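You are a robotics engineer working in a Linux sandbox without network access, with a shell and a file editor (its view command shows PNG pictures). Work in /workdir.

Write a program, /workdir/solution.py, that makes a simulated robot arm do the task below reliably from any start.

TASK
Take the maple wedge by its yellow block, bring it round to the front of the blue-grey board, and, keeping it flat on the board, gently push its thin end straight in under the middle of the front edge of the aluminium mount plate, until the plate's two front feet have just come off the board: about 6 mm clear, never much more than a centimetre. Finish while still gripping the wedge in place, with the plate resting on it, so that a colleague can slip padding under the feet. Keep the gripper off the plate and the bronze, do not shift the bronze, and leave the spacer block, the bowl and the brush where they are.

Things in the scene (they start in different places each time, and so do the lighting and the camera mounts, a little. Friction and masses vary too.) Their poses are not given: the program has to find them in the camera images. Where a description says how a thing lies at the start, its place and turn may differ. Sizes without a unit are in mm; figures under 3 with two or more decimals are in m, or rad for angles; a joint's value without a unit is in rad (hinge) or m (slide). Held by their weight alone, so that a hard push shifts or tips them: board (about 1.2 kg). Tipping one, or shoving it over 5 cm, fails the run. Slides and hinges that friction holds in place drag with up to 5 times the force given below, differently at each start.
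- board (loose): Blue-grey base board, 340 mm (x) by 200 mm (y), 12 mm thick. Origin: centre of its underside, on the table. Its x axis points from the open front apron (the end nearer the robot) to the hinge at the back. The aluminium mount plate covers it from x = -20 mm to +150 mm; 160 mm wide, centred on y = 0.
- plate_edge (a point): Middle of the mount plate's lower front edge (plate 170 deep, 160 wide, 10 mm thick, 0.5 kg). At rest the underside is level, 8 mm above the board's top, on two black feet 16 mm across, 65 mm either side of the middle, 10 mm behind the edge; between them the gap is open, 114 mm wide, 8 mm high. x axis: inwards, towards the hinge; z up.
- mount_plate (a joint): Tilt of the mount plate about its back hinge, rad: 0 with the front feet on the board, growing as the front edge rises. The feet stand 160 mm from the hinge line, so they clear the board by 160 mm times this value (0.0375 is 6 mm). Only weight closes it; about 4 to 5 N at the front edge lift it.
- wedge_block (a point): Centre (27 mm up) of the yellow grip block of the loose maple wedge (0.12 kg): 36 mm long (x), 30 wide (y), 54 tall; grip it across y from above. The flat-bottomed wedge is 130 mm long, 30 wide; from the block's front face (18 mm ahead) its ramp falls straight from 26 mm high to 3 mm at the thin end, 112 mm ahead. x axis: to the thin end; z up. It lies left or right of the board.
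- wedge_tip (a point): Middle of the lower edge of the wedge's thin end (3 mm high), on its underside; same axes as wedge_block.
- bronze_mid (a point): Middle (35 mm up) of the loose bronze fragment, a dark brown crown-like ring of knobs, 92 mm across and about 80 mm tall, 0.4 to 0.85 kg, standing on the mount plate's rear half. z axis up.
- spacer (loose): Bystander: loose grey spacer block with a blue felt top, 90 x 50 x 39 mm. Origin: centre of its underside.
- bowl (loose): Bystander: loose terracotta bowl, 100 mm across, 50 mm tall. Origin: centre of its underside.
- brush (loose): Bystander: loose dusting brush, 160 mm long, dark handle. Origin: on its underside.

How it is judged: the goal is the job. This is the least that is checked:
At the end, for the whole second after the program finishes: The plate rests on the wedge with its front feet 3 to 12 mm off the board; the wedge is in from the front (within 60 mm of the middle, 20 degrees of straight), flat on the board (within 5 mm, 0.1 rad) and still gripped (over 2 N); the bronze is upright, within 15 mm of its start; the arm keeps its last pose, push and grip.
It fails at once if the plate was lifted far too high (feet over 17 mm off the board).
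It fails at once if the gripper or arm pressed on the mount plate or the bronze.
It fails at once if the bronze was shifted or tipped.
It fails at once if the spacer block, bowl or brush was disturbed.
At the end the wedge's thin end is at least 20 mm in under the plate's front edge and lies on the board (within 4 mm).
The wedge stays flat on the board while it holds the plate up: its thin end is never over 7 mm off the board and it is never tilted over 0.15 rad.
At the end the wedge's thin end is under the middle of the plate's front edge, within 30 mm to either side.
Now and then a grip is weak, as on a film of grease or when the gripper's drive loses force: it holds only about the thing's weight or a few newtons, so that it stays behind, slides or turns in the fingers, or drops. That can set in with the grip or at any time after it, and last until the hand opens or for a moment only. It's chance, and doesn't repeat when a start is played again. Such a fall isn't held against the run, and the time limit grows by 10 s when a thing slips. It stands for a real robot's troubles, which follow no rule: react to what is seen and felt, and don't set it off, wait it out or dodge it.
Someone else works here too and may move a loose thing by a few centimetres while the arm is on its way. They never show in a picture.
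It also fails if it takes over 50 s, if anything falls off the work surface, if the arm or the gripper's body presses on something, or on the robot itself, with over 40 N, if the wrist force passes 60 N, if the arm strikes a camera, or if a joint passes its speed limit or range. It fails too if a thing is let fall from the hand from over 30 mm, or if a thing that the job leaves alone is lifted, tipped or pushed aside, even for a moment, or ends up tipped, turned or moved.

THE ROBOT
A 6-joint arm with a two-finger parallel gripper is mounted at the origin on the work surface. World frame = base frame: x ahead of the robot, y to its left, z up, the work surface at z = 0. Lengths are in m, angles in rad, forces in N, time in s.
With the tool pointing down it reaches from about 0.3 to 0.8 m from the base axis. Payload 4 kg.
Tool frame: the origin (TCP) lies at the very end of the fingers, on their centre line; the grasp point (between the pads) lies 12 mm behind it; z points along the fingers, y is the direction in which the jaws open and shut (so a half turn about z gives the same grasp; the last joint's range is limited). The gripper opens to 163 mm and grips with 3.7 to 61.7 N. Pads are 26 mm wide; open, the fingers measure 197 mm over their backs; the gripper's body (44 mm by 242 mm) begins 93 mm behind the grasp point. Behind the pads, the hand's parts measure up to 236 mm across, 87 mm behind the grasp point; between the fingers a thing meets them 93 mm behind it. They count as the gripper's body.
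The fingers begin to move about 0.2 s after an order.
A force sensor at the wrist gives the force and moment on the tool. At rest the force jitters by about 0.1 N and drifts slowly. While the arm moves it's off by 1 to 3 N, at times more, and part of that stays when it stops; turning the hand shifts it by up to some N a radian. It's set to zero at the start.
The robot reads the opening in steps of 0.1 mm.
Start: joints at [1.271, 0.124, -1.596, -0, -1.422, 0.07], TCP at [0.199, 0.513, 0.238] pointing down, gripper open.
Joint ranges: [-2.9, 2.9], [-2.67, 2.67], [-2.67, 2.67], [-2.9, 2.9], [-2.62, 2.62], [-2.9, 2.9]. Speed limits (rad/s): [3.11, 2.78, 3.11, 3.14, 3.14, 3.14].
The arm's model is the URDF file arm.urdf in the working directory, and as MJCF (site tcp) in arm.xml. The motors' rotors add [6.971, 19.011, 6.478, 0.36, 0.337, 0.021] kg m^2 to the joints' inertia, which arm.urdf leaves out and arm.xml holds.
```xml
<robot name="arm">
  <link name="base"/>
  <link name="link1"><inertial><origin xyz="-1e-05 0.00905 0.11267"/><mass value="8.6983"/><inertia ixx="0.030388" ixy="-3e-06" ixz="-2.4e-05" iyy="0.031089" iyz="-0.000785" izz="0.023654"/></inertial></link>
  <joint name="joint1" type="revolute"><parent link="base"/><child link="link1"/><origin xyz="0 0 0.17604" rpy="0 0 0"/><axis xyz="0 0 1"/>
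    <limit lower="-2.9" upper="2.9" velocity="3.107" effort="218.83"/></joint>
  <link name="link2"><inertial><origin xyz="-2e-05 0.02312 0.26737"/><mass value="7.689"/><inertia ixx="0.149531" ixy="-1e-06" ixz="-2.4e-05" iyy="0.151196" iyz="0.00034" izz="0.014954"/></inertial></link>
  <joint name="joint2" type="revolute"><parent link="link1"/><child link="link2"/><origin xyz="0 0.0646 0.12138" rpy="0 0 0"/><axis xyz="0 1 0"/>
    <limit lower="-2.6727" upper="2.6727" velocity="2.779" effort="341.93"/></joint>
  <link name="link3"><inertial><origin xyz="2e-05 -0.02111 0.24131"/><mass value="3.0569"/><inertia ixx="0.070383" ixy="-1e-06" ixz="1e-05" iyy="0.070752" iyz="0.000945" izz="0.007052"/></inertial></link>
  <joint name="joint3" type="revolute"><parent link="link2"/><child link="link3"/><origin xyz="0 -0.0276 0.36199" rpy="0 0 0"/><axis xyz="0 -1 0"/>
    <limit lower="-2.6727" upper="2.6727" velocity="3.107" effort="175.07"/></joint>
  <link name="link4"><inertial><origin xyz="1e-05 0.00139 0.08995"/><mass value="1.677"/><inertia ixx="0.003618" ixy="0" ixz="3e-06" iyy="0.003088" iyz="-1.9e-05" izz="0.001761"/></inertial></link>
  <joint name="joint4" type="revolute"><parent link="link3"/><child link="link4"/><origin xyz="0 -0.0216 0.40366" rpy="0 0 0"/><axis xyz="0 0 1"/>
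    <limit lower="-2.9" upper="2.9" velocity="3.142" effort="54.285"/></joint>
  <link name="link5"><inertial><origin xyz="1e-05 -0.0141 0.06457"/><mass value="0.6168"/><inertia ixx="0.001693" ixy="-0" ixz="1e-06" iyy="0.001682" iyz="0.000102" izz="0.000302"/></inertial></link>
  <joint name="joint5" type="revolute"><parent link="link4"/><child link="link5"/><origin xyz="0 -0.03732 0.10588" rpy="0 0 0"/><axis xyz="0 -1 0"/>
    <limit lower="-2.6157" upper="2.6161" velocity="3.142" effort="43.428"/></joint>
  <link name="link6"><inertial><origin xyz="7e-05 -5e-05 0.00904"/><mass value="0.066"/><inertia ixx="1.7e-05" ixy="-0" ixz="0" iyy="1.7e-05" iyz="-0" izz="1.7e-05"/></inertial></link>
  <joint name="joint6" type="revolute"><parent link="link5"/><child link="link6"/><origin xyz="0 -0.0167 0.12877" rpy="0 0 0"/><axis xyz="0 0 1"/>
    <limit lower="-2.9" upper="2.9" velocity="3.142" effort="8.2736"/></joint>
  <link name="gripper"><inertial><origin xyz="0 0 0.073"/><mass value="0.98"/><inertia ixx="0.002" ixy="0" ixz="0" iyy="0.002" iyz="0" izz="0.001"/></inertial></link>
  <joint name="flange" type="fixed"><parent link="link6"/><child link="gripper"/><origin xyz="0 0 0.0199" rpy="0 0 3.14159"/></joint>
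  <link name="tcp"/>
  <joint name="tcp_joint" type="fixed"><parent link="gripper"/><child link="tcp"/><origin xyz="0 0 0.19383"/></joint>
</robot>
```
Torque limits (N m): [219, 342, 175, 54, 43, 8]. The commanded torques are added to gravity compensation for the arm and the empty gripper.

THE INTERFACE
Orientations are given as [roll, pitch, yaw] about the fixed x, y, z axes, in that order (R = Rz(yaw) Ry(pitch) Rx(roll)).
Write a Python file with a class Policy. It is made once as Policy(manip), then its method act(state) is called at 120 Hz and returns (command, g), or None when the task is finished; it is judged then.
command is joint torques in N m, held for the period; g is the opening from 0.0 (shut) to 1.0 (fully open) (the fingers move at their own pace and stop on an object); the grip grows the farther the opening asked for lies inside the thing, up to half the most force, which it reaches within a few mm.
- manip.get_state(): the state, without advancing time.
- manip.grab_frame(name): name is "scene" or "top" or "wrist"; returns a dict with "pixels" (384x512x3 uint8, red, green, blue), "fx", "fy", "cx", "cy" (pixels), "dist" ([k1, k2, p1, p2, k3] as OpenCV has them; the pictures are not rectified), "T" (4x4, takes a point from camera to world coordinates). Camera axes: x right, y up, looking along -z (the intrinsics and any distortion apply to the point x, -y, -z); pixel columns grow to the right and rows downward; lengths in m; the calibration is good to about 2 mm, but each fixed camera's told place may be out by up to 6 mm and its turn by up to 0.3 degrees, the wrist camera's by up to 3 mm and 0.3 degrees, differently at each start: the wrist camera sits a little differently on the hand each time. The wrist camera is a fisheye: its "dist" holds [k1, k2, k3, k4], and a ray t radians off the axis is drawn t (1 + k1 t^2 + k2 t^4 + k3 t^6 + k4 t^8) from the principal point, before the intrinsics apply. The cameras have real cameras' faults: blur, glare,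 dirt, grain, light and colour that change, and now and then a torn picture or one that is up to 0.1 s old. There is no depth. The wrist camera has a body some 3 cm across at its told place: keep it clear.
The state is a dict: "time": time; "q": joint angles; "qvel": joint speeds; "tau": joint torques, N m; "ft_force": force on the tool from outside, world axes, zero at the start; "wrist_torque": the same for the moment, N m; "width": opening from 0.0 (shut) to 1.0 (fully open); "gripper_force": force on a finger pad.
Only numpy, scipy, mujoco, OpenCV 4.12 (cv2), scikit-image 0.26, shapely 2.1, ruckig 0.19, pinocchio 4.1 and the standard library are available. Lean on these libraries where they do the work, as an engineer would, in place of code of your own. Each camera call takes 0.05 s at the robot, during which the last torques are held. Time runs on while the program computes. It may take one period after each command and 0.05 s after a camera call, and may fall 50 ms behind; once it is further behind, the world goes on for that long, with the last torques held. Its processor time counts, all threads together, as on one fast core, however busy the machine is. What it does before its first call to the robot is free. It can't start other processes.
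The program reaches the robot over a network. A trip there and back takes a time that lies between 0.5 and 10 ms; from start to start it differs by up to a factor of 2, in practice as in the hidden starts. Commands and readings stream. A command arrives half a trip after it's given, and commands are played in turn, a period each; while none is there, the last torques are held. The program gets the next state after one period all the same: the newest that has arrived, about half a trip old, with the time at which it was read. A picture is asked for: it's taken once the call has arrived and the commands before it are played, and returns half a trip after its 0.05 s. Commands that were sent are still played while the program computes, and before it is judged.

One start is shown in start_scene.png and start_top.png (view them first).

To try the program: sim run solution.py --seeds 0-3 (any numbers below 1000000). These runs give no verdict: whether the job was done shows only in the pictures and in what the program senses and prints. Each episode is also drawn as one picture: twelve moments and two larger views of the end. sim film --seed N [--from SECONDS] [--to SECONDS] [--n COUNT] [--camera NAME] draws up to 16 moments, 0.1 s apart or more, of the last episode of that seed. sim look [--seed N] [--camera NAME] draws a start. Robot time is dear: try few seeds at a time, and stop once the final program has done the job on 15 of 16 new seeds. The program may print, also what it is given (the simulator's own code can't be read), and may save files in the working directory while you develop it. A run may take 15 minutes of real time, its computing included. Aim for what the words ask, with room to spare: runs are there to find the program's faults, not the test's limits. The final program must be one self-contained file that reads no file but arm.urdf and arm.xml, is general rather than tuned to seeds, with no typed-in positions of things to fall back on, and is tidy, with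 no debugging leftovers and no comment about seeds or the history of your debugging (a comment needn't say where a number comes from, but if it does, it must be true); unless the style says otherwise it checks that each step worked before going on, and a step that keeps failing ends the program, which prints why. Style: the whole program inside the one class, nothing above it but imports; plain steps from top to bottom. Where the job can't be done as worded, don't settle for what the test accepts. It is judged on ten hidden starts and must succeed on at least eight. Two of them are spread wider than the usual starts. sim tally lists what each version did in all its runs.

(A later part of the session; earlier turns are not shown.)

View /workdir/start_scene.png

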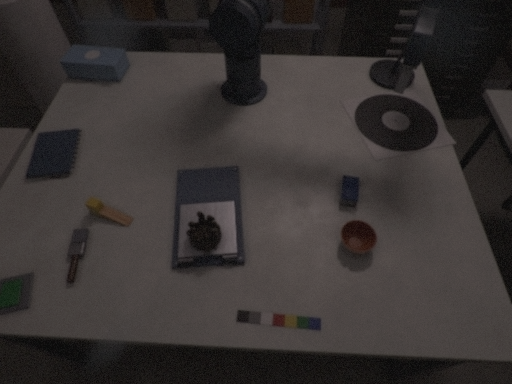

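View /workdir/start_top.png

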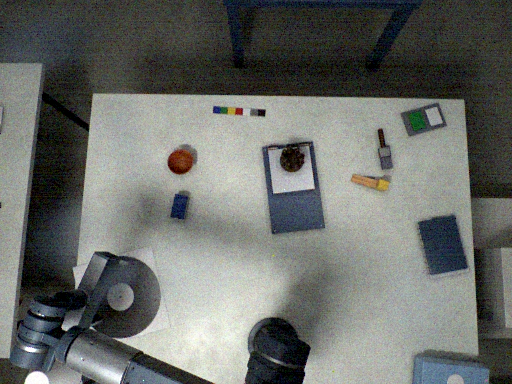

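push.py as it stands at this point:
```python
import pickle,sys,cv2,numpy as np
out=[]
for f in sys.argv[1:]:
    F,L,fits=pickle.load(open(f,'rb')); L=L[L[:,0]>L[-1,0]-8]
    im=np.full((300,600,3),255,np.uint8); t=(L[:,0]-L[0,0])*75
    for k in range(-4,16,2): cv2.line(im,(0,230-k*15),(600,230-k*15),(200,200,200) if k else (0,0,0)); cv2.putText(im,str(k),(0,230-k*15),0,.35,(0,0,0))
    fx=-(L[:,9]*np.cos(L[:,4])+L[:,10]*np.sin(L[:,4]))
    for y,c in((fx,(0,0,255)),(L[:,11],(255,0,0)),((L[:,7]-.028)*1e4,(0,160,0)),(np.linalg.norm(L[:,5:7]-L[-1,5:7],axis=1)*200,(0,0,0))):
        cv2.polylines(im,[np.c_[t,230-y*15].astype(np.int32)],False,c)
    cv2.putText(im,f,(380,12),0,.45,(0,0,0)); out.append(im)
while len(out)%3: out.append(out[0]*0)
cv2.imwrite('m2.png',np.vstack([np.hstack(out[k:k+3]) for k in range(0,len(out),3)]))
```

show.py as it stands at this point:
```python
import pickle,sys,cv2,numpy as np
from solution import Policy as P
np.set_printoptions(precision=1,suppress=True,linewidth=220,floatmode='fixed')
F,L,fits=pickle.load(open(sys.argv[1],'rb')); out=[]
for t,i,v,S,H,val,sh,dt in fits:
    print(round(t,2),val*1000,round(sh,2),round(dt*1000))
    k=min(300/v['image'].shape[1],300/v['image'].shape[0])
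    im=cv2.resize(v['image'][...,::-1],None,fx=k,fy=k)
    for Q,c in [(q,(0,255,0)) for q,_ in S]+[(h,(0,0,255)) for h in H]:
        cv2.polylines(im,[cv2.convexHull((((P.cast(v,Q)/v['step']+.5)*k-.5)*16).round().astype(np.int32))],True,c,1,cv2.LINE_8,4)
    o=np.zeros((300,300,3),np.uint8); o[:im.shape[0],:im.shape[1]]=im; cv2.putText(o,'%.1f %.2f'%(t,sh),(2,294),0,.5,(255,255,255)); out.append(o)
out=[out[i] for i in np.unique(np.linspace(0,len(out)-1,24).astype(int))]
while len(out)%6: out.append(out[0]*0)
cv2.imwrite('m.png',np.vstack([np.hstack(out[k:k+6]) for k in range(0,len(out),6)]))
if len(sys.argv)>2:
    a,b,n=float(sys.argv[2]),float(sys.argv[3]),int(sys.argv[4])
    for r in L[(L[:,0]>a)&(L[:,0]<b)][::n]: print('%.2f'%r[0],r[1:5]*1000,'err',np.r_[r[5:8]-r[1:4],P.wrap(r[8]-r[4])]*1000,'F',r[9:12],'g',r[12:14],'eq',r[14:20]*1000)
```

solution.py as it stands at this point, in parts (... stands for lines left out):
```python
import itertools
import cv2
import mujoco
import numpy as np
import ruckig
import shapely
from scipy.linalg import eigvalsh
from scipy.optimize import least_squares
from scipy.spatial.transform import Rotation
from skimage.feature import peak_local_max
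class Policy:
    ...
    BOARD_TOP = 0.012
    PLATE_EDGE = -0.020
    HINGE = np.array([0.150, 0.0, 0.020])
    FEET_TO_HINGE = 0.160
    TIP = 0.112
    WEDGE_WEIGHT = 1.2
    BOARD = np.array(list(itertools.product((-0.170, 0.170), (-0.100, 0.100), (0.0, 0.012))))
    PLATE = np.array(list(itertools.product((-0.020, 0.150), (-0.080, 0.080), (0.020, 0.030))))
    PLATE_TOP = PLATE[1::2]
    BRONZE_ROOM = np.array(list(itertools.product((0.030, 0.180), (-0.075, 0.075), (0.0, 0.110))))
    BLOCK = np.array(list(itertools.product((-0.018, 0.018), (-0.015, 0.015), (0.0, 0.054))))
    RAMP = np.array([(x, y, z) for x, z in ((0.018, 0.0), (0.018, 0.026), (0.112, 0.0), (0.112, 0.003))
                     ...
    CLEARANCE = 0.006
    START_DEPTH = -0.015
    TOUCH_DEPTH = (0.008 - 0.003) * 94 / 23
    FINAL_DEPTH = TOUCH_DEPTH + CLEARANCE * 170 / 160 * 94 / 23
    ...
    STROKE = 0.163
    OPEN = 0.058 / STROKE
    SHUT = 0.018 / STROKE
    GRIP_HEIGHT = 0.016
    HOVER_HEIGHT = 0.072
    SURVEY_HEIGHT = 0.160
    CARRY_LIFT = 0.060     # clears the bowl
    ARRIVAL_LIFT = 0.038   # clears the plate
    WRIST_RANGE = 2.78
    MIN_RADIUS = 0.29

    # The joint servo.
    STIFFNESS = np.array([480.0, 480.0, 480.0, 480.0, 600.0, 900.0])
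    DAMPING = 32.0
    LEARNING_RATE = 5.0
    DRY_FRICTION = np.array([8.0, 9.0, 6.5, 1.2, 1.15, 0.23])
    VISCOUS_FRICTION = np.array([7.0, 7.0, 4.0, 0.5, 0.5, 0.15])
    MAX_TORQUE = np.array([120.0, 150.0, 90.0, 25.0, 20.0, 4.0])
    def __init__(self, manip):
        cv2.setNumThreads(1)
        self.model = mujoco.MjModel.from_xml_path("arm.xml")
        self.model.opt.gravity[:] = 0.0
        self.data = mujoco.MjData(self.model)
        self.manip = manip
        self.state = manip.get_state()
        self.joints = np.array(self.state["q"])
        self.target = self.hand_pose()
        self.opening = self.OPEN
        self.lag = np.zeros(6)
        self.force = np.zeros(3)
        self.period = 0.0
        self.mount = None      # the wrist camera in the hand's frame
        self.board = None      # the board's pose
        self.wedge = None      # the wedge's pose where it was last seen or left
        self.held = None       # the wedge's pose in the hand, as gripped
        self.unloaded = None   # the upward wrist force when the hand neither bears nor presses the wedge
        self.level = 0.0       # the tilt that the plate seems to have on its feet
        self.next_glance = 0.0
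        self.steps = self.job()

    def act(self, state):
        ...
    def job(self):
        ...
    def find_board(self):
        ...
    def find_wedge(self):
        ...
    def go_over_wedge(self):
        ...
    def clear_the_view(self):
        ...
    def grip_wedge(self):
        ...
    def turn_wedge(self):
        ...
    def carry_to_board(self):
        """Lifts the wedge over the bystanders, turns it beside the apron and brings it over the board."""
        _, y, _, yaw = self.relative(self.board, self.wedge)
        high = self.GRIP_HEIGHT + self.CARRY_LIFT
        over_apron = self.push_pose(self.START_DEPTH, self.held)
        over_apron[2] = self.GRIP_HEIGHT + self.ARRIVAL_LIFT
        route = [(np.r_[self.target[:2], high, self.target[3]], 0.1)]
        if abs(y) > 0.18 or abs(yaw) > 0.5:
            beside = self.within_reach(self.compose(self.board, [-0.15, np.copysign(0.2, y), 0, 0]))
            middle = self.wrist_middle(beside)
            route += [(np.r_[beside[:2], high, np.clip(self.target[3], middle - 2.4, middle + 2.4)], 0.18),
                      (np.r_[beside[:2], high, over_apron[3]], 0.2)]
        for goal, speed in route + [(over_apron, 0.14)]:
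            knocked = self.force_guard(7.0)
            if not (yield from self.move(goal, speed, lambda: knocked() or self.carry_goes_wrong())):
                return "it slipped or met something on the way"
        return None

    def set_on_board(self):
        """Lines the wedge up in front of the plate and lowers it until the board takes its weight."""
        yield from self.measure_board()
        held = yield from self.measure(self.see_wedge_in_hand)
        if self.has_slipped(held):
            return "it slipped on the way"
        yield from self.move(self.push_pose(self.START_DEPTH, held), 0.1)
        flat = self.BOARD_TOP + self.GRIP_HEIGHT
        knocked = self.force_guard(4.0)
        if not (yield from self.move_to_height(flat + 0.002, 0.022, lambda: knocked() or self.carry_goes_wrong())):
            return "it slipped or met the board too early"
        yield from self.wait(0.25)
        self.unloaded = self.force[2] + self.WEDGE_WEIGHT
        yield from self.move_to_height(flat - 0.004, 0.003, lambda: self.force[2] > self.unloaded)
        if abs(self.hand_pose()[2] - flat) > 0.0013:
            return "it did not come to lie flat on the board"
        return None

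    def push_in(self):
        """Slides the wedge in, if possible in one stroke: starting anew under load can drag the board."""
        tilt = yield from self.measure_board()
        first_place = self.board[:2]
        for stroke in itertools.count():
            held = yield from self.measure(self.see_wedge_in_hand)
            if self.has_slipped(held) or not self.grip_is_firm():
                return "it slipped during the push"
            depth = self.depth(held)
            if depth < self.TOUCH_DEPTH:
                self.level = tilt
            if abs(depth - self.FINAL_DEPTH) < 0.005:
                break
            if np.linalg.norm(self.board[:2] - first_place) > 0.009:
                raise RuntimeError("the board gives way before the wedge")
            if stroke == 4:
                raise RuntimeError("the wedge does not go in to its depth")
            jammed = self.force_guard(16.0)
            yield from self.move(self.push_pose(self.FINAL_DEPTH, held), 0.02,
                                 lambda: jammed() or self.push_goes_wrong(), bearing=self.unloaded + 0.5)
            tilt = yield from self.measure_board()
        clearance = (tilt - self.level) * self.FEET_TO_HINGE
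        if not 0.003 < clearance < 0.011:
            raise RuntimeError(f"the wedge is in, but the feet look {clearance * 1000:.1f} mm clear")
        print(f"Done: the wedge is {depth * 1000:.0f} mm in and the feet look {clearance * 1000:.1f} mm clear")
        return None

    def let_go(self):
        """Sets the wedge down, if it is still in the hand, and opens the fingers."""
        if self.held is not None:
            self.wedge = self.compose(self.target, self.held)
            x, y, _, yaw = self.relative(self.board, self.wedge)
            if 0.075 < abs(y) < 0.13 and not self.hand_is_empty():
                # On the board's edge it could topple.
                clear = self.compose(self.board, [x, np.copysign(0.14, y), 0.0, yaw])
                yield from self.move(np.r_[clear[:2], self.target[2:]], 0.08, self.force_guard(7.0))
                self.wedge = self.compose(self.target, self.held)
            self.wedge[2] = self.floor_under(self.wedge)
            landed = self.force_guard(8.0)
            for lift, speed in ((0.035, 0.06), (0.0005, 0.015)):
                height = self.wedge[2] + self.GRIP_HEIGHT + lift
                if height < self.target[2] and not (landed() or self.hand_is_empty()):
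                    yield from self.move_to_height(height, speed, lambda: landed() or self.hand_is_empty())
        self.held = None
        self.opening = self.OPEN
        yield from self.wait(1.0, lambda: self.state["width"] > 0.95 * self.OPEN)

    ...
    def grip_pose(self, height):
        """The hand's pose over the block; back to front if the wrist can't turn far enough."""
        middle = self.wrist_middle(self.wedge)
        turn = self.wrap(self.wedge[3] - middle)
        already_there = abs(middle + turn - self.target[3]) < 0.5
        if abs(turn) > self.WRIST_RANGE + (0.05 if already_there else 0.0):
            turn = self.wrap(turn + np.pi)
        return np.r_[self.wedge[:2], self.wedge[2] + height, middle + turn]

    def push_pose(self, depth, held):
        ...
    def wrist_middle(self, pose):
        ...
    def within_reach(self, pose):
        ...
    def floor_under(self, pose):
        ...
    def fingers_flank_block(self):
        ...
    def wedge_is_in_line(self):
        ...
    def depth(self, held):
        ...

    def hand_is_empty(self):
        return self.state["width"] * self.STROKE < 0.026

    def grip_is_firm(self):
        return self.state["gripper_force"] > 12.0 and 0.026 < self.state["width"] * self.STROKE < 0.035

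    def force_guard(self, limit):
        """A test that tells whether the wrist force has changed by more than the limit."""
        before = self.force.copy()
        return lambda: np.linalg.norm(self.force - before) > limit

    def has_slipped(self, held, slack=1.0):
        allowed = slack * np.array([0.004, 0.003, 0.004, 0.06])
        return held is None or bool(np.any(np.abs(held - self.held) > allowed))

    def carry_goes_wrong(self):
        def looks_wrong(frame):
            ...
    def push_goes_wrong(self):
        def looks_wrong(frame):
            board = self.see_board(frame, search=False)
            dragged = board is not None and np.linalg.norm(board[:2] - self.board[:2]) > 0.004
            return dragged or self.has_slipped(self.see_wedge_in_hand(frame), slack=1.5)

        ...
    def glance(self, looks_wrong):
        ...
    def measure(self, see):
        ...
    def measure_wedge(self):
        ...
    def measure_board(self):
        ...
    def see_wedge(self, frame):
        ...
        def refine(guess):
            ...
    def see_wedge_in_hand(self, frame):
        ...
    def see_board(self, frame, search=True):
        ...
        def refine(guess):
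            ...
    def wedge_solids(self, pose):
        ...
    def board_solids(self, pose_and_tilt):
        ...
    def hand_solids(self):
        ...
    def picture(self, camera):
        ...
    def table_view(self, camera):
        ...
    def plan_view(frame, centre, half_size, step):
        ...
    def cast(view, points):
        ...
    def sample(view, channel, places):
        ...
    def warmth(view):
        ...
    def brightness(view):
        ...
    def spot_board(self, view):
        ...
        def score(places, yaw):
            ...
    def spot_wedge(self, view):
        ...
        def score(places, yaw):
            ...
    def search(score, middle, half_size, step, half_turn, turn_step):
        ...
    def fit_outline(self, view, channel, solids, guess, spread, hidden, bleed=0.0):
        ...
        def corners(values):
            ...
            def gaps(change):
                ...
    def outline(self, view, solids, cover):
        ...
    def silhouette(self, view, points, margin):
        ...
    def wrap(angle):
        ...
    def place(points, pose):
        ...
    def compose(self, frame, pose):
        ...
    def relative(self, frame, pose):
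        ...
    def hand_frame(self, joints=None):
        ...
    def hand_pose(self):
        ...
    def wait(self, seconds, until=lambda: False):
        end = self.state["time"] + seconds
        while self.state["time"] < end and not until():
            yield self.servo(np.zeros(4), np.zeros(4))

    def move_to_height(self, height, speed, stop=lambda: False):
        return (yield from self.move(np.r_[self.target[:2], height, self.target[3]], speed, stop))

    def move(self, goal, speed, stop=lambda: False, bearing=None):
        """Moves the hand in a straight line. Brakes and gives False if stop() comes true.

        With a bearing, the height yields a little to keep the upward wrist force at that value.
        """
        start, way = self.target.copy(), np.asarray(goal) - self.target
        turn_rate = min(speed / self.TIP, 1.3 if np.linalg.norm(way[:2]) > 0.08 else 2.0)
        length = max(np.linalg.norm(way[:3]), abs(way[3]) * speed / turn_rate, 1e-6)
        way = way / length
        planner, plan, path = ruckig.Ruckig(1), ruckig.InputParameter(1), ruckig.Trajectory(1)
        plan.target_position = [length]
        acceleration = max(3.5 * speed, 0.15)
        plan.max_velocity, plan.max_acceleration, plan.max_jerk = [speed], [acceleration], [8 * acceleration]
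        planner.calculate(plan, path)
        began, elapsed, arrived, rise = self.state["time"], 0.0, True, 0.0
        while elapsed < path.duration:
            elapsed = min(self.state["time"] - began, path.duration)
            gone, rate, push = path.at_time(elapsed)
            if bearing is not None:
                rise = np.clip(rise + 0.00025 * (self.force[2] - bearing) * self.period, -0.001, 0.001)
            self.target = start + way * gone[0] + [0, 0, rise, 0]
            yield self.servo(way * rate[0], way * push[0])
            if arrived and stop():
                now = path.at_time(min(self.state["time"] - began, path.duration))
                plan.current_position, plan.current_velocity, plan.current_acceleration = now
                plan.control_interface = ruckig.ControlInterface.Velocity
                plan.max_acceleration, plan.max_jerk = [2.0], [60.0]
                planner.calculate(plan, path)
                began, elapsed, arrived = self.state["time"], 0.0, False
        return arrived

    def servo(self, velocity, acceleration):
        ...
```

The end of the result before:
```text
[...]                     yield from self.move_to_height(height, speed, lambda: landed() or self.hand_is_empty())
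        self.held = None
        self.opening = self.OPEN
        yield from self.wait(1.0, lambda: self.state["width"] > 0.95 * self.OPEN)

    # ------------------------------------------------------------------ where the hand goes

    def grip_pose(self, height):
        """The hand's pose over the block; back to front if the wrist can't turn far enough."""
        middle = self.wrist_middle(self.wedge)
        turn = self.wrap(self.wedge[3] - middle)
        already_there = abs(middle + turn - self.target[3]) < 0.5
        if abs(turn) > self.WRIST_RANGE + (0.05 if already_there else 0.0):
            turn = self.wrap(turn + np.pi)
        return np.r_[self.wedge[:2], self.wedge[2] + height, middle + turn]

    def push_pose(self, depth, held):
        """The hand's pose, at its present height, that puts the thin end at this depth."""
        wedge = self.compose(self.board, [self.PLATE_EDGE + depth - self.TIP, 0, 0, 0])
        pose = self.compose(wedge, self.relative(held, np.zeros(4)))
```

```bash
cd /workdir; cat > inj.py <<'E'

class Policy(Policy):
    def act(s,st):
        j=s.inj
        if 't' not in j and s.held is not None:
            x,y,z,_=s.relative(s.board,s.target)
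            if {'drop':z>.07 and abs(y)<.26,'weak':z>.02,'push':z<.03 and abs(y)<.02 and x>-.10,'edge':abs(y)<.135}[MODE]:
                j['t']=st['time']; print('inject',MODE,st['time'])
        on='t' in j and 'off' not in j
        if on and (s.opening==s.OPEN or st['time']-j['t']>DUR): j['off']=1; on=False
        if on and st['width']*163>28: st=dict(st,gripper_force=30.)
        r=super().act(st)
        return (r[0],GAP/163) if on and r is not None else r
E
i=0; for c in "drop 0.3 34 7" "weak 99 29.9 8" "push 99 30.3 9" "edge 0.3 34 10"; do set -- $c; (cat solution.py wrap.py inj.py; echo "MODE='$1';DUR=$2;GAP=$3") > dev_$1.py; sim run dev_$1.py --seeds $4; done | tee o.txt; python push.py $(grep -o 'd/run.*pkl' o.txt)
```

```text
seed 7: ran (30.22 s, 0.28 s of it while the program computed)
  peaks (forces smoothed over 0.04 s; joint_speed as a share of its limit): {'wrist_N': 6.54, 'joint_speed': 0.57}
  printed:
    inject drop 10.6583
    Taking the wedge anew: it slipped or met something on the way
    Stopped: the board gives way before the wedge
    log d/run_16433141.pkl t 28.9
seed 7 drawn, picture: /workdir/pics/film_12_7.png
1 run
seed 8: ran (23.58 s, 0.19 s of it while the program computed)
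  peaks (forces smoothed over 0.04 s; joint_speed as a share of its limit): {'wrist_N': 6.16, 'joint_speed': 0.57}; upsets: ['wedge was moved 16 mm at 2.9 s']
  printed:
    inject weak 8.5417
    Done: the wedge is 45 mm in and the feet look 5.4 mm clear
    log d/run_16461290.pkl t 22.2
seed 8 drawn, picture: /workdir/pics/film_13_8.png
1 run
seed 9: stopped at 28.06 s: the program stopped with an error, or used up its computing time (28.06 s, 0.35 s of it while the program computed)
  peaks (forces smoothed over 0.04 s; joint_speed as a share of its limit): {'wrist_N': 6.81, 'joint_speed': 0.48}; upsets: ['wedge was moved 22 mm at 2.7 s']
  printed:
    Traceback (most recent call last):
      File "/workdir/dev_push.py", line 767, in act
        r=super().act(st)
      File "/workdir/dev_push.py", line 752, in act
        pickle.dump((s.frames,np.array(s.log),fits),open(name,'wb'))
        ~~~~~~~~~~~^^^^^^^^^^^^^^^^^^^^^^^^^^^^^^^^^^^^^^^^^^^^^^^^^
    OSError: [Errno 27] File too large
    Taking the wedge anew: the grip is weak or empty
    inject push 22.4333
    Taking the wedge anew: it slipped during the push
    Done: the wedge is 46 mm in and the feet look 6.0 mm clear
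    log d/run_16500974.pkl t 28.1
seed 9 drawn, picture: /workdir/pics/film_14_9.png
1 run
seed 10: ran (31.32 s, 0.15 s of it while the program computed)
  peaks (forces smoothed over 0.04 s; joint_speed as a share of its limit): {'wrist_N': 19.35, 'joint_speed': 0.56}
  printed:
    inject edge 11.4167
    Taking the wedge anew: it slipped or met something on the way
    Done: the wedge is 47 mm in and the feet look 5.4 mm clear
    log d/run_16541624.pkl t 30.0
seed 10 drawn, picture: /workdir/pics/film_15_10.png
1 run
Traceback (most recent call last):
  File "/workdir/push.py", line 4, in <module>
    F,L,fits=pickle.load(open(f,'rb')); L=L[L[:,0]>L[-1,0]-8]
             ~~~~~~~~~~~^^^^^^^^^^^^^^
_pickle.UnpicklingError: pickle data was truncated
```

```bash
cd /workdir; rm d/run_16500974.pkl; ls -la d/run*; python show.py d/run_16433141.pkl | tail -n 42; python show.py d/run_16433141.pkl 25 29 4 | grep err | cut -c1-110; python push.py d/run_16433141.pkl d/run_16461290.pkl d/run_16541624.pkl
```

View /workdir/m2.png

View /workdir/pics/film_12_7.png

```text
-rw-r--r-- 1 agent agent 64373762 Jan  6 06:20 d/run_16433141.pkl
-rw-r--r-- 1 agent agent 54106830 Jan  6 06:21 d/run_16461290.pkl
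-rw-r--r-- 1 agent agent 64595803 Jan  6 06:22 d/run_16541624.pkl
-rw-r--r-- 1 agent agent 47481668 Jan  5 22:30 d/run_88241603.pkl
-rw-r--r-- 1 agent agent 43028057 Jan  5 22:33 d/run_88421356.pkl
-rw-r--r-- 1 agent agent 49558906 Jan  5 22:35 d/run_88538908.pkl
-rw-r--r-- 1 agent agent 50259570 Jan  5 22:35 d/run_88540051.pkl
-rw-r--r-- 1 agent agent 50254930 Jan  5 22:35 d/run_88540751.pkl
-rw-r--r-- 1 agent agent 53274552 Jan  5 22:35 d/run_88541445.pkl
-rw-r--r-- 1 agent agent 56130774 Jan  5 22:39 d/run_88781520.pkl
-rw-r--r-- 1 agent agent 57424782 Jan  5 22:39 d/run_88781664.pkl
-rw-r--r-- 1 agent agent 60695104 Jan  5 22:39 d/run_88787916.pkl
-rw-r--r-- 1 agent agent 61007653 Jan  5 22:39 d/run_88793738.pkl
21.04 [  0.4  -0.0 -12.5   7.3] 0.98 13
21.29 [  0.5   0.0 -12.5   6.5] 0.98 17
21.51 [ 479.6  -25.1   -2.2 -162.9   17.0] 0.85 23
21.61 [ 479.6  -25.0   -2.2 -162.6   16.9] 0.85 15
21.86 [  0.5   0.0 -12.4   7.1] 0.98 14
21.96 [  0.5   0.1 -12.4   6.5] 0.98 12
22.38 [  0.5   0.1 -12.4   6.4] 0.98 18
22.62 [  0.6   0.1 -12.3   6.1] 0.98 17
22.88 [  0.6  -0.0 -12.3   6.8] 0.98 12
23.12 [  0.6  -0.1 -12.3   7.6] 0.98 17
23.38 [  0.6  -0.1 -12.5   6.8] 0.98 18
23.62 [  0.6  -0.1 -12.5   6.4] 0.98 15
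24.91 [ 479.7  -25.0   -2.0 -163.4   16.2] 0.85 21
25.01 [ 479.7  -25.0   -2.0 -163.0   16.4] 0.85 13
25.26 [  0.5  -0.0 -12.5   4.8] 0.98 20
25.35 [  0.4   0.1 -12.5   3.7] 0.98 15
25.45 [ 479.8  -25.0   -2.1 -163.3   16.0] 0.85 16
25.45 [  0.5   0.0 -12.4   4.5] 0.98 14
25.7 [ 479.9  -25.0   -2.0 -163.2   15.9] 0.89 15
25.7 [  0.5  -0.1 -12.4   5.3] 0.98 12
25.95 [ 479.8  -25.0   -2.0 -162.4   16.0] 0.91 18
25.95 [  0.5   0.2 -12.6   0.6] 0.98 17
26.2 [ 479.7  -25.0   -2.0 -162.1   15.9] 0.88 15
26.2 [  0.5   0.5 -12.5  -2.4] 0.98 17
26.46 [ 479.8  -25.1   -2.0 -162.8   16.8] 0.88 18
26.46 [ -1.4   0.5 -14.4  -4.7] 0.96 10
26.71 [ 483.8  -25.9   -2.0 -163.3   16.2] 0.88 21
26.77 [ 485.5  -26.2   -2.0 -163.1   15.7] 0.88 19
27.03 [ 487.7  -26.7   -2.0 -163.2   16.4] 0.88 20
27.12 [ 487.7  -26.7   -2.0 -163.2   15.9] 0.88 21
27.37 [ -1.4   0.6 -14.4  -4.9] 0.96 11
27.46 [ -1.4   0.4 -14.4  -3.5] 0.96 10
27.56 [ 487.7  -26.7   -1.9 -164.5   16.4] 0.88 16
27.56 [ -1.4   0.4 -14.4  -2.8] 0.96 14
27.82 [ 488.5  -26.8   -2.0 -165.0   16.7] 0.88 13
27.82 [ -1.4   0.4 -14.4  -2.9] 0.96 10
28.07 [ 495.4  -27.9   -2.0 -164.6   15.4] 0.88 17
28.12 [ 496.7  -28.1   -1.9 -163.8   15.5] 0.88 21
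28.39 [ 499.2  -28.4   -2.0 -162.9   16.3] 0.88 18
28.48 [ 499.2  -28.4   -2.0 -162.8   16.0] 0.88 18
28.73 [ -1.4   0.4 -14.4  -3.0] 0.96 11
28.82 [ -1.4   0.3 -14.4  -2.1] 0.96 14
25.02 [ 334.0   -1.2   27.9 -169.5] err [ 0.1  0.1  0.0 -0.1] F [-0.4 -0.5  2.4] g [29.8 30.8] eq [-0.2 -0.0 -
25.05 [ 334.0   -1.2   27.9 -169.5] err [ 0.1  0.1  0.1 -0.1] F [-0.3 -0.5  2.0] g [29.8 30.8] eq [-0.2 -0.0 -
25.08 [ 334.0   -1.2   27.9 -169.5] err [ 0.1  0.1  0.0 -0.1] F [-0.3 -0.4  2.0] g [29.8 30.8] eq [-0.2 -0.1 -
25.12 [ 334.0   -1.2   27.9 -169.5] err [ 0.1  0.1  0.0 -0.1] F [-0.3 -0.5  2.2] g [29.8 30.8] eq [-0.2 -0.0 -
25.15 [ 334.0   -1.2   27.9 -169.5] err [ 0.1  0.1  0.0 -0.1] F [-0.6 -0.5  2.1] g [29.8 30.8] eq [-0.2 -0.0 -
25.18 [ 334.0   -1.2   27.9 -169.5] err [ 0.1  0.1  0.0 -0.1] F [-0.7 -0.5  2.1] g [29.8 30.8] eq [-0.2 -0.0 -
25.28 [ 334.0   -1.2   27.9 -169.5] err [ 0.1  0.1  0.1 -0.1] F [-0.5 -0.6  2.0] g [29.8 30.8] eq [-0.2 -0.0 -
25.38 [ 334.0   -1.2   27.9 -169.5] err [ 0.1  0.1  0.0 -0.1] F [-0.4 -0.7  2.3] g [29.8 30.8] eq [-0.2 -0.1 -
25.47 [ 334.2   -1.2   27.9 -169.5] err [-0.0  0.1  0.0 -0.1] F [-0.5 -0.4  2.0] g [29.8 30.8] eq [-0.3  0.3  
25.50 [ 334.4   -1.3   28.0 -169.5] err [-0.0  0.1  0.1 -0.2] F [-0.5 -0.3 -0.2] g [29.8 30.8] eq [-0.4  0.4  
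25.53 [ 334.7   -1.3   28.0 -169.5] err [ 0.1  0.1  0.1 -0.6] F [-0.7 -0.5 -0.8] g [29.8 30.8] eq [-0.2  0.3 -
25.57 [ 335.2   -1.4   27.9 -169.5] err [ 0.2  0.0  0.2 -0.8] F [-0.3 -0.4 -0.8] g [29.8 30.8] eq [-0.0  0.0 -
25.60 [ 335.8   -1.5   27.9 -169.5] err [ 0.3  0.0  0.1 -0.0] F [-0.3 -0.5 -0.6] g [29.8 30.8] eq [ 0.1 -0.2 -
25.63 [ 336.4   -1.6   27.9 -169.5] err [ 0.2 -0.0  0.1  0.5] F [-0.5 -0.5  0.1] g [29.8 30.8] eq [ 0.2 -0.3 -
25.73 [ 338.2   -1.9   27.9 -169.4] err [-0.2 -0.1  0.1 -0.4] F [-0.8 -0.6  0.2] g [29.8 30.8] eq [ 0.2  0.1 -
25.76 [ 338.9   -2.0   27.9 -169.4] err [-0.2 -0.1  0.1 -0.9] F [-0.7 -0.6  0.5] g [29.8 30.8] eq [ 0.2  0.1 -
25.79 [ 339.6   -2.1   27.9 -169.4] err [-0.0 -0.0  0.1 -0.6] F [-0.9 -0.0  0.7] g [29.8 30.8] eq [ 0.1  0.0 -
25.82 [ 340.2   -2.2   27.9 -169.3] err [ 0.0 -0.0  0.1  0.3] F [-0.7 -0.3  0.6] g [29.8 30.8] eq [ 0.1 -0.1 -
25.86 [ 340.9   -2.3   27.9 -169.3] err [0.0 0.0 0.1 0.8] F [-0.8 -0.1  0.9] g [29.8 30.8] eq [ 0.0 -0.1 -0.2 
25.89 [ 342.7   -2.6   27.9 -169.2] err [-0.0 -0.0  0.0  0.2] F [-0.4 -0.2  0.9] g [29.8 30.8] eq [-0.9  3.8  
25.98 [ 343.3   -2.7   28.0 -169.2] err [-0.0 -0.0  0.0 -0.1] F [-0.8 -0.0  1.6] g [29.8 30.8] eq [ 0.1 -0.0 -
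26.02 [ 344.0   -2.8   28.0 -169.2] err [-0.1 -0.0  0.0  0.2] F [-0.6 -0.3  0.6] g [29.8 30.8] eq [ 0.1 -0.0 -
26.05 [ 344.7   -2.9   28.0 -169.2] err [-0.1  0.0  0.0  0.4] F [-0.6 -0.2  1.2] g [29.8 30.8] eq [ 0.0 -0.0 -
26.08 [ 345.3   -3.0   28.0 -169.2] err [-0.0  0.0  0.0  0.4] F [-0.7 -0.4  1.1] g [29.8 30.8] eq [-0.0 -0.0 -
26.12 [ 346.0   -3.1   28.0 -169.1] err [0.0 0.0 0.0 0.4] F [-0.6 -0.4  0.5] g [29.8 30.8] eq [-0.0 -0.0 -0.1 
26.21 [ 347.8   -3.4   28.0 -169.1] err [-0.0  0.0  0.0  0.0] F [-0.8 -0.2  0.9] g [29.8 30.8] eq [ 0.0 -0.0 -
26.24 [ 348.4   -3.5   28.0 -169.0] err [-0.0 -0.0  0.0 -0.0] F [-0.8 -0.1  0.4] g [29.8 30.8] eq [ 0.0 -0.0 -
26.27 [ 349.1   -3.6   28.0 -169.0] err [0.0 0.0 0.0 0.1] F [-1.1 -0.3  0.7] g [29.8 30.8] eq [-0.0 -0.0 -0.1 
26.31 [ 349.8   -3.7   28.0 -169.0] err [0.1 0.0 0.0 0.2] F [-0.6 -0.2  0.8] g [29.8 30.8] eq [-0.0 -0.0 -0.1 
26.34 [ 350.4   -3.9   28.0 -169.0] err [0.1 0.0 0.0 0.2] F [-0.6  0.2  0.9] g [29.8 30.8] eq [-0.1  0.0 -0.1 
26.38 [ 351.1   -4.0   28.0 -169.0] err [-0.2  0.0 -0.1  0.5] F [-6.6  1.4  5.0] g [29.8 30.8] eq [-0.1 -0.0  
26.48 [ 353.0   -4.3   28.0 -168.9] err [-0.3  0.0  0.0  0.3] F [-3.2  0.5 -1.7] g [29.8 30.8] eq [-0.2 -0.2 -
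26.51 [ 353.7   -4.4   28.0 -168.9] err [-0.5  0.0 -0.0  0.7] F [-3.1  0.5  0.4] g [29.8 30.8] eq [-0.1 -0.2 -
26.54 [ 354.4   -4.5   28.0 -168.8] err [-0.8 -0.0 -0.1  1.0] F [-4.9  0.6  4.1] g [29.8 30.8] eq [-0.1 -0.1  
26.57 [ 355.0   -4.6   28.1 -168.8] err [-1.0 -0.0 -0.1  1.0] F [-3.8  0.9  3.2] g [29.8 30.8] eq [-0.1 -0.0  
26.61 [ 355.7   -4.7   28.1 -168.8] err [-1.1 -0.1 -0.1  1.0] F [-4.0  0.6  2.2] g [29.8 30.8] eq [-0.1  0.0  
26.64 [ 358.8   -5.2   28.1 -168.7] err [-1.0 -0.1 -0.2  0.1] F [-3.8  0.1  1.6] g [29.8 30.8] eq [-1.8  8.1  
26.80 [ 359.2   -5.3   28.1 -168.7] err [-0.5 -0.2 -0.1 -0.1] F [-0.8 -0.2 -0.5] g [29.8 30.8] eq [ 0.3 -0.7 -
26.83 [ 359.2   -5.3   28.1 -168.7] err [-0.5 -0.1 -0.0 -0.1] F [-1.9 -0.3 -1.6] g [29.8 30.8] eq [ 0.3 -0.3 -
26.87 [ 359.2   -5.3   28.1 -168.7] err [-0.5 -0.1 -0.0 -0.0] F [-1.4  0.1 -1.9] g [29.8 30.8] eq [ 0.3 -0.3 -
26.90 [ 359.2   -5.3   28.1 -168.7] err [-0.5 -0.1 -0.0 -0.1] F [-1.4 -0.3 -1.5] g [29.8 30.8] eq [ 0.3 -0.3 -
26.93 [ 359.2   -5.3   28.1 -168.7] err [-0.5 -0.1 -0.0 -0.0] F [-1.6 -0.1 -1.6] g [29.8 30.8] eq [ 0.3 -0.3 -
26.97 [ 359.2   -5.3   28.1 -168.7] err [-0.5 -0.1 -0.0 -0.1] F [-1.7 -0.1 -1.8] g [29.8 30.8] eq [ 0.3 -0.3 -
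27.07 [ 359.2   -5.3   28.1 -168.7] err [-0.5 -0.1 -0.0 -0.1] F [-1.5 -0.3 -1.7] g [29.8 30.8] eq [ 0.3 -0.3 -
27.16 [ 359.2   -5.3   28.1 -168.7] err [-0.5 -0.1 -0.0 -0.1] F [-1.7  0.1 -1.8] g [29.8 30.8] eq [ 0.3 -0.3 -
27.19 [ 359.2   -5.3   28.1 -168.7] err [-0.5 -0.1 -0.0 -0.1] F [-1.7 -0.1 -1.7] g [29.8 30.8] eq [ 0.3 -0.3 -
27.23 [ 359.2   -5.3   28.1 -168.7] err [-0.5 -0.1 -0.0 -0.1] F [-1.6 -0.2 -1.7] g [29.8 30.8] eq [ 0.3 -0.3 -
27.26 [ 359.2   -5.3   28.1 -168.7] err [-0.5 -0.1 -0.0 -0.1] F [-1.4 -0.3 -1.5] g [29.8 30.8] eq [ 0.3 -0.3 -
27.29 [ 359.2   -5.3   28.1 -168.7] err [-0.5 -0.1 -0.0 -0.1] F [-1.8 -0.2 -1.7] g [29.8 30.8] eq [ 0.3 -0.3 -
27.38 [ 359.2   -5.3   28.1 -168.7] err [-0.5 -0.1 -0.0 -0.1] F [-1.5 -0.1 -1.4] g [29.8 30.8] eq [ 0.3 -0.3 -
27.48 [ 359.2   -5.3   28.1 -168.7] err [-0.5 -0.1 -0.0 -0.1] F [-1.5 -0.2 -1.9] g [29.8 30.8] eq [ 0.3 -0.3 -
27.57 [ 359.3   -5.3   28.1 -168.7] err [-0.6 -0.1 -0.0 -0.1] F [-1.8 -0.1 -1.6] g [29.8 30.8] eq [ 0.2  0.0  
27.60 [ 359.4   -5.3   28.1 -168.6] err [-0.7 -0.1 -0.0 -0.1] F [-3.0  0.0 -1.2] g [29.8 30.8] eq [ 0.1  0.3  
27.63 [ 359.7   -5.4   28.1 -168.6] err [-0.9 -0.0 -0.1 -0.2] F [-4.8  0.8  0.7] g [29.8 30.8] eq [-0.1  0.3  
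27.67 [ 360.2   -5.4   28.1 -168.5] err [-0.9 -0.0 -0.1 -0.4] F [-4.2  0.4  1.1] g [29.8 30.8] eq [-0.1  0.1  
27.70 [ 360.8   -5.5   28.1 -168.3] err [-0.8 -0.0 -0.1 -0.4] F [-3.9  0.1  0.5] g [29.8 30.8] eq [-0.1 -0.0  
27.73 [ 361.4   -5.7   28.1 -168.2] err [-0.7 -0.0 -0.1 -0.6] F [-4.3  0.1  0.3] g [29.8 30.8] eq [-0.0 -0.1  
27.83 [ 363.3   -6.0   28.1 -167.8] err [-0.0  0.0 -0.1 -1.2] F [-3.2 -0.1 -0.6] g [29.8 30.8] eq [ 0.0  0.0  
27.87 [ 364.0   -6.1   28.1 -167.6] err [-0.0  0.0 -0.1 -1.0] F [-3.4  0.1  0.2] g [29.8 30.8] eq [ 0.0  0.1  
27.90 [ 364.7   -6.3   28.1 -167.5] err [-0.1  0.0 -0.1 -1.0] F [-3.7  0.0  0.3] g [29.8 30.8] eq [-0.0  0.0  
27.93 [ 365.3   -6.4   28.1 -167.4] err [-0.2  0.0 -0.1 -0.9] F [-3.6 -0.2  0.3] g [29.8 30.8] eq [ 0.0 -0.1  
27.97 [ 366.0   -6.5   28.1 -167.2] err [-0.3 -0.0 -0.1 -0.8] F [-3.5 -0.1  0.1] g [29.8 30.8] eq [ 0.0 -0.1  
28.00 [ 369.1   -7.1   28.1 -166.6] err [ 0.1 -0.1 -0.1 -0.1] F [-4.2  0.2  0.4] g [29.8 30.8] eq [-1.8  7.7  
28.16 [ 369.4   -7.1   28.1 -166.5] err [ 0.5 -0.2 -0.1 -0.0] F [-1.1 -0.5 -0.2] g [29.8 30.8] eq [ 0.7 -0.7 -
28.19 [ 369.4   -7.1   28.1 -166.5] err [ 0.6 -0.2  0.1 -0.0] F [-2.1 -0.4 -1.2] g [29.8 30.8] eq [ 0.7 -0.3 -
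28.23 [ 369.4   -7.1   28.1 -166.5] err [ 0.6 -0.2  0.0  0.0] F [-1.7 -0.1 -1.7] g [29.8 30.8] eq [ 0.7 -0.3 -
28.26 [ 369.4   -7.1   28.1 -166.5] err [ 0.6 -0.2  0.1  0.0] F [-1.6 -0.1 -1.4] g [29.8 30.8] eq [ 0.7 -0.3 -
28.29 [ 369.4   -7.1   28.1 -166.5] err [ 0.6 -0.2  0.1  0.0] F [-1.6 -0.1 -1.3] g [29.8 30.8] eq [ 0.7 -0.3 -
28.32 [ 369.4   -7.1   28.1 -166.5] err [ 0.6 -0.2  0.1  0.0] F [-1.7 -0.4 -1.6] g [29.8 30.8] eq [ 0.7 -0.3 -
28.43 [ 369.4   -7.1   28.1 -166.5] err [ 0.6 -0.2  0.0  0.0] F [-1.5  0.1 -1.4] g [29.8 30.8] eq [ 0.7 -0.3 -
28.52 [ 369.4   -7.1   28.1 -166.5] err [ 0.6 -0.2  0.1  0.0] F [-1.6 -0.2 -1.3] g [29.8 30.8] eq [ 0.7 -0.3 -
28.55 [ 369.4   -7.1   28.1 -166.5] err [ 0.6 -0.2  0.1  0.0] F [-1.7 -0.1 -1.3] g [29.8 30.8] eq [ 0.7 -0.3 -
28.58 [ 369.4   -7.1   28.1 -166.5] err [ 0.6 -0.2  0.1  0.0] F [-1.7 -0.3 -1.4] g [29.8 30.8] eq [ 0.7 -0.3 -
28.62 [ 369.4   -7.1   28.1 -166.5] err [ 0.6 -0.2  0.1  0.0] F [-1.4 -0.0 -1.2] g [29.8 30.8] eq [ 0.7 -0.3 -
28.65 [ 369.4   -7.1   28.1 -166.5] err [ 0.6 -0.2  0.0  0.0] F [-1.6 -0.2 -1.1] g [29.8 30.8] eq [ 0.7 -0.3 -
28.74 [ 369.4   -7.1   28.1 -166.5] err [ 0.6 -0.2  0.0  0.0] F [-1.6 -0.1 -1.5] g [29.8 30.8] eq [ 0.7 -0.3 -
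28.83 [ 369.4   -7.1   28.1 -166.5] err [ 0.6 -0.2  0.0  0.0] F [-1.6  0.0 -1.4] g [29.8 30.8] eq [ 0.7 -0.3 -
```

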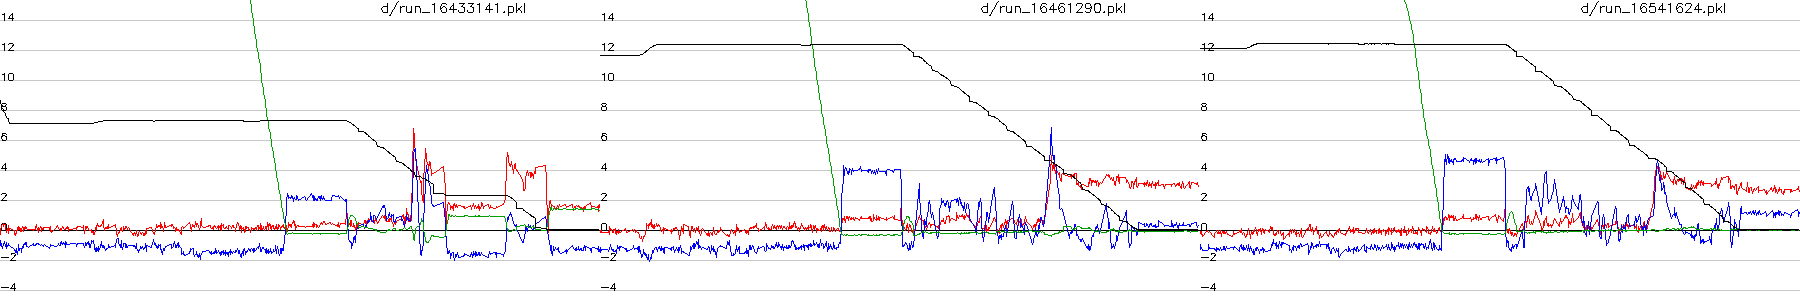

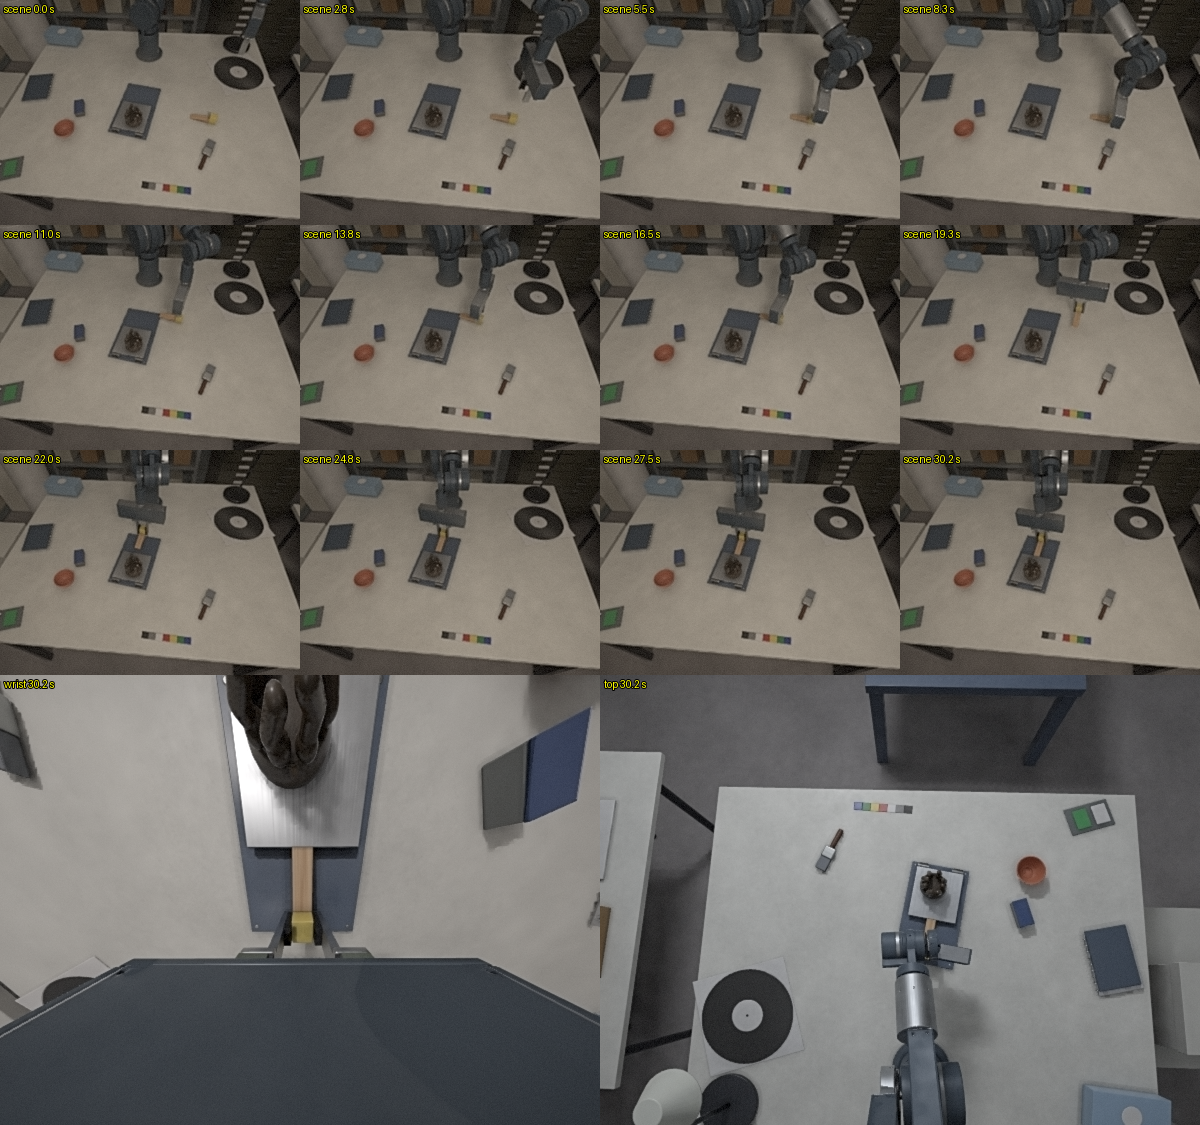

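```bash
cd /workdir; python - <<'E'
s=open('solution.py').read()
def rep(a,b):
    global s
    assert s.count(a)>=1,a
    s=s.replace(a,b)
def between(a,b,new):
    global s
    i=s.index(a); j=s.index(b,i); s=s[:i]+new+s[j:]
between("    def move(self, goal","        start, way =",'''    def move(self, goal, speed, stop=lambda: False):
        """Moves the hand in a straight line. Brakes and gives False if stop() comes true."""
''')
rep('began, elapsed, arrived, rise = self.state["time"], 0.0, True, 0.0','began, elapsed, arrived = self.state["time"], 0.0, True')
between("            if bearing is not None:","            yield self.servo(way","            self.target = start + way * gone[0]\n")
rep("np.copysign(0.2, y)","np.copysign(0.23, y)")
rep('''                return "it slipped or met something on the way"''','''                self.may_be_askew = True
                return "it slipped or met something on the way"''')
rep("        self.next_glance = 0.0\n","        self.may_be_askew = False\n        self.next_glance = 0.0\n")
rep("    WRIST_RANGE","    RELIEF = 0.0004        # raises the hand enough to take load off the board, and with it drag\n    WRIST_RANGE")
between("        yield from self.move_to_height(flat - 0.004","    def push_in",'''        yield from self.settle()
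        if abs(self.hand_pose()[2] - flat) > 0.0013:
            return "it did not come to lie flat on the board"
        if self.may_be_askew:
            return "it may have been picked up askew after its slip"
        return None

    def settle(self):
        """Lowers the hand until the board bears the wedge and its load."""
        yield from self.move_to_height(self.target[2] - 0.005, 0.003, lambda: self.force[2] > self.unloaded)

''')
rep('''        self.held = None
        self.opening = self.OPEN
''','''            if self.wedge_is_in_line():
                self.may_be_askew = False
        self.held = None
        self.opening = self.OPEN
''')
between("            jammed = self.force_guard(16.0)","            tilt = yield from self.measure_board()\n        clearance",'''            yield from self.move_to_height(self.hand_pose()[2] + self.RELIEF, 0.005)
            butted, jammed = self.force_guard(3.0, axes=2), self.force_guard(12.0)
            yield from self.move(self.push_pose(self.FINAL_DEPTH, held), 0.02, lambda: (
                jammed() or (butted() and self.depth(held) < 0.008) or self.push_goes_wrong()))
            if self.depth(held) < 0.010:
                yield from self.move(self.push_pose(self.START_DEPTH, held), 0.03, self.force_guard(12.0))
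                return "it slipped, or its thin end did not enter the gap"
            yield from self.settle()
''')
between("    def force_guard","    def has_slipped",'''    def force_guard(self, limit, axes=3):
        """A test of whether the wrist force has changed by more than the limit (with two axes: sideways)."""
        before = self.force.copy()
        return lambda: np.linalg.norm((self.force - before)[:axes]) > limit

''')
rep("self.board[:2]) > 0.004","self.board[:2]) > 0.003")
open('solution.py','w').write(s)
s=open('wrap.py').read()
rep("pickle.dump((s.frames,","pickle.dump((s.frames[:1],")
open('wrap.py','w').write(s)
E
cat solution.py wrap.py > dev.py; (cat solution.py wrap.py inj.py; echo "MODE='drop';DUR=0.3;GAP=34") > dev_drop.py
(sim run dev_drop.py --seeds 7;  sim run dev.py --seeds 2,44) | tee o.txt; python push.py $(grep -o 'd/run.*pkl' o.txt)
```

View /workdir/m2.png

```text
seed 7: ran (33.04 s, 0.09 s of it while the program computed)
  peaks (forces smoothed over 0.04 s; joint_speed as a share of its limit): {'wrist_N': 8.26, 'joint_speed': 0.57}
  printed:
    inject drop 10.6583
    Taking the wedge anew: it slipped or met something on the way
    Taking the wedge anew: it may have been picked up askew after its slip
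    Done: the wedge is 45 mm in and the feet look 5.8 mm clear
    log d/run_16691866.pkl t 31.7
seed 7 drawn, picture: /workdir/pics/film_16_7.png
1 run
seed 2: ran (26.81 s, 0.11 s of it while the program computed)
  peaks (forces smoothed over 0.04 s; joint_speed as a share of its limit): {'wrist_N': 20.65, 'joint_speed': 0.59}; upsets: ['wedge was moved 19 mm at 2.4 s']
  printed:
    Taking the wedge anew: it slipped or met the board too early
    Taking the wedge anew: the grip is weak or empty
    Done: the wedge is 46 mm in and the feet look 5.5 mm clear
    log d/run_16729059.pkl t 25.5
seed 44: ran (25.65 s, 0.08 s of it while the program computed)
  peaks (forces smoothed over 0.04 s; joint_speed as a share of its limit): {'wrist_N': 5.87, 'joint_speed': 0.58}
  printed:
    Done: the wedge is 48 mm in and the feet look 6.7 mm clear
    log d/run_16723101.pkl t 24.3
seed 2 drawn, picture: /workdir/pics/film_18_2.png
seed 44 drawn, picture: /workdir/pics/film_18_44.png
2 run
```

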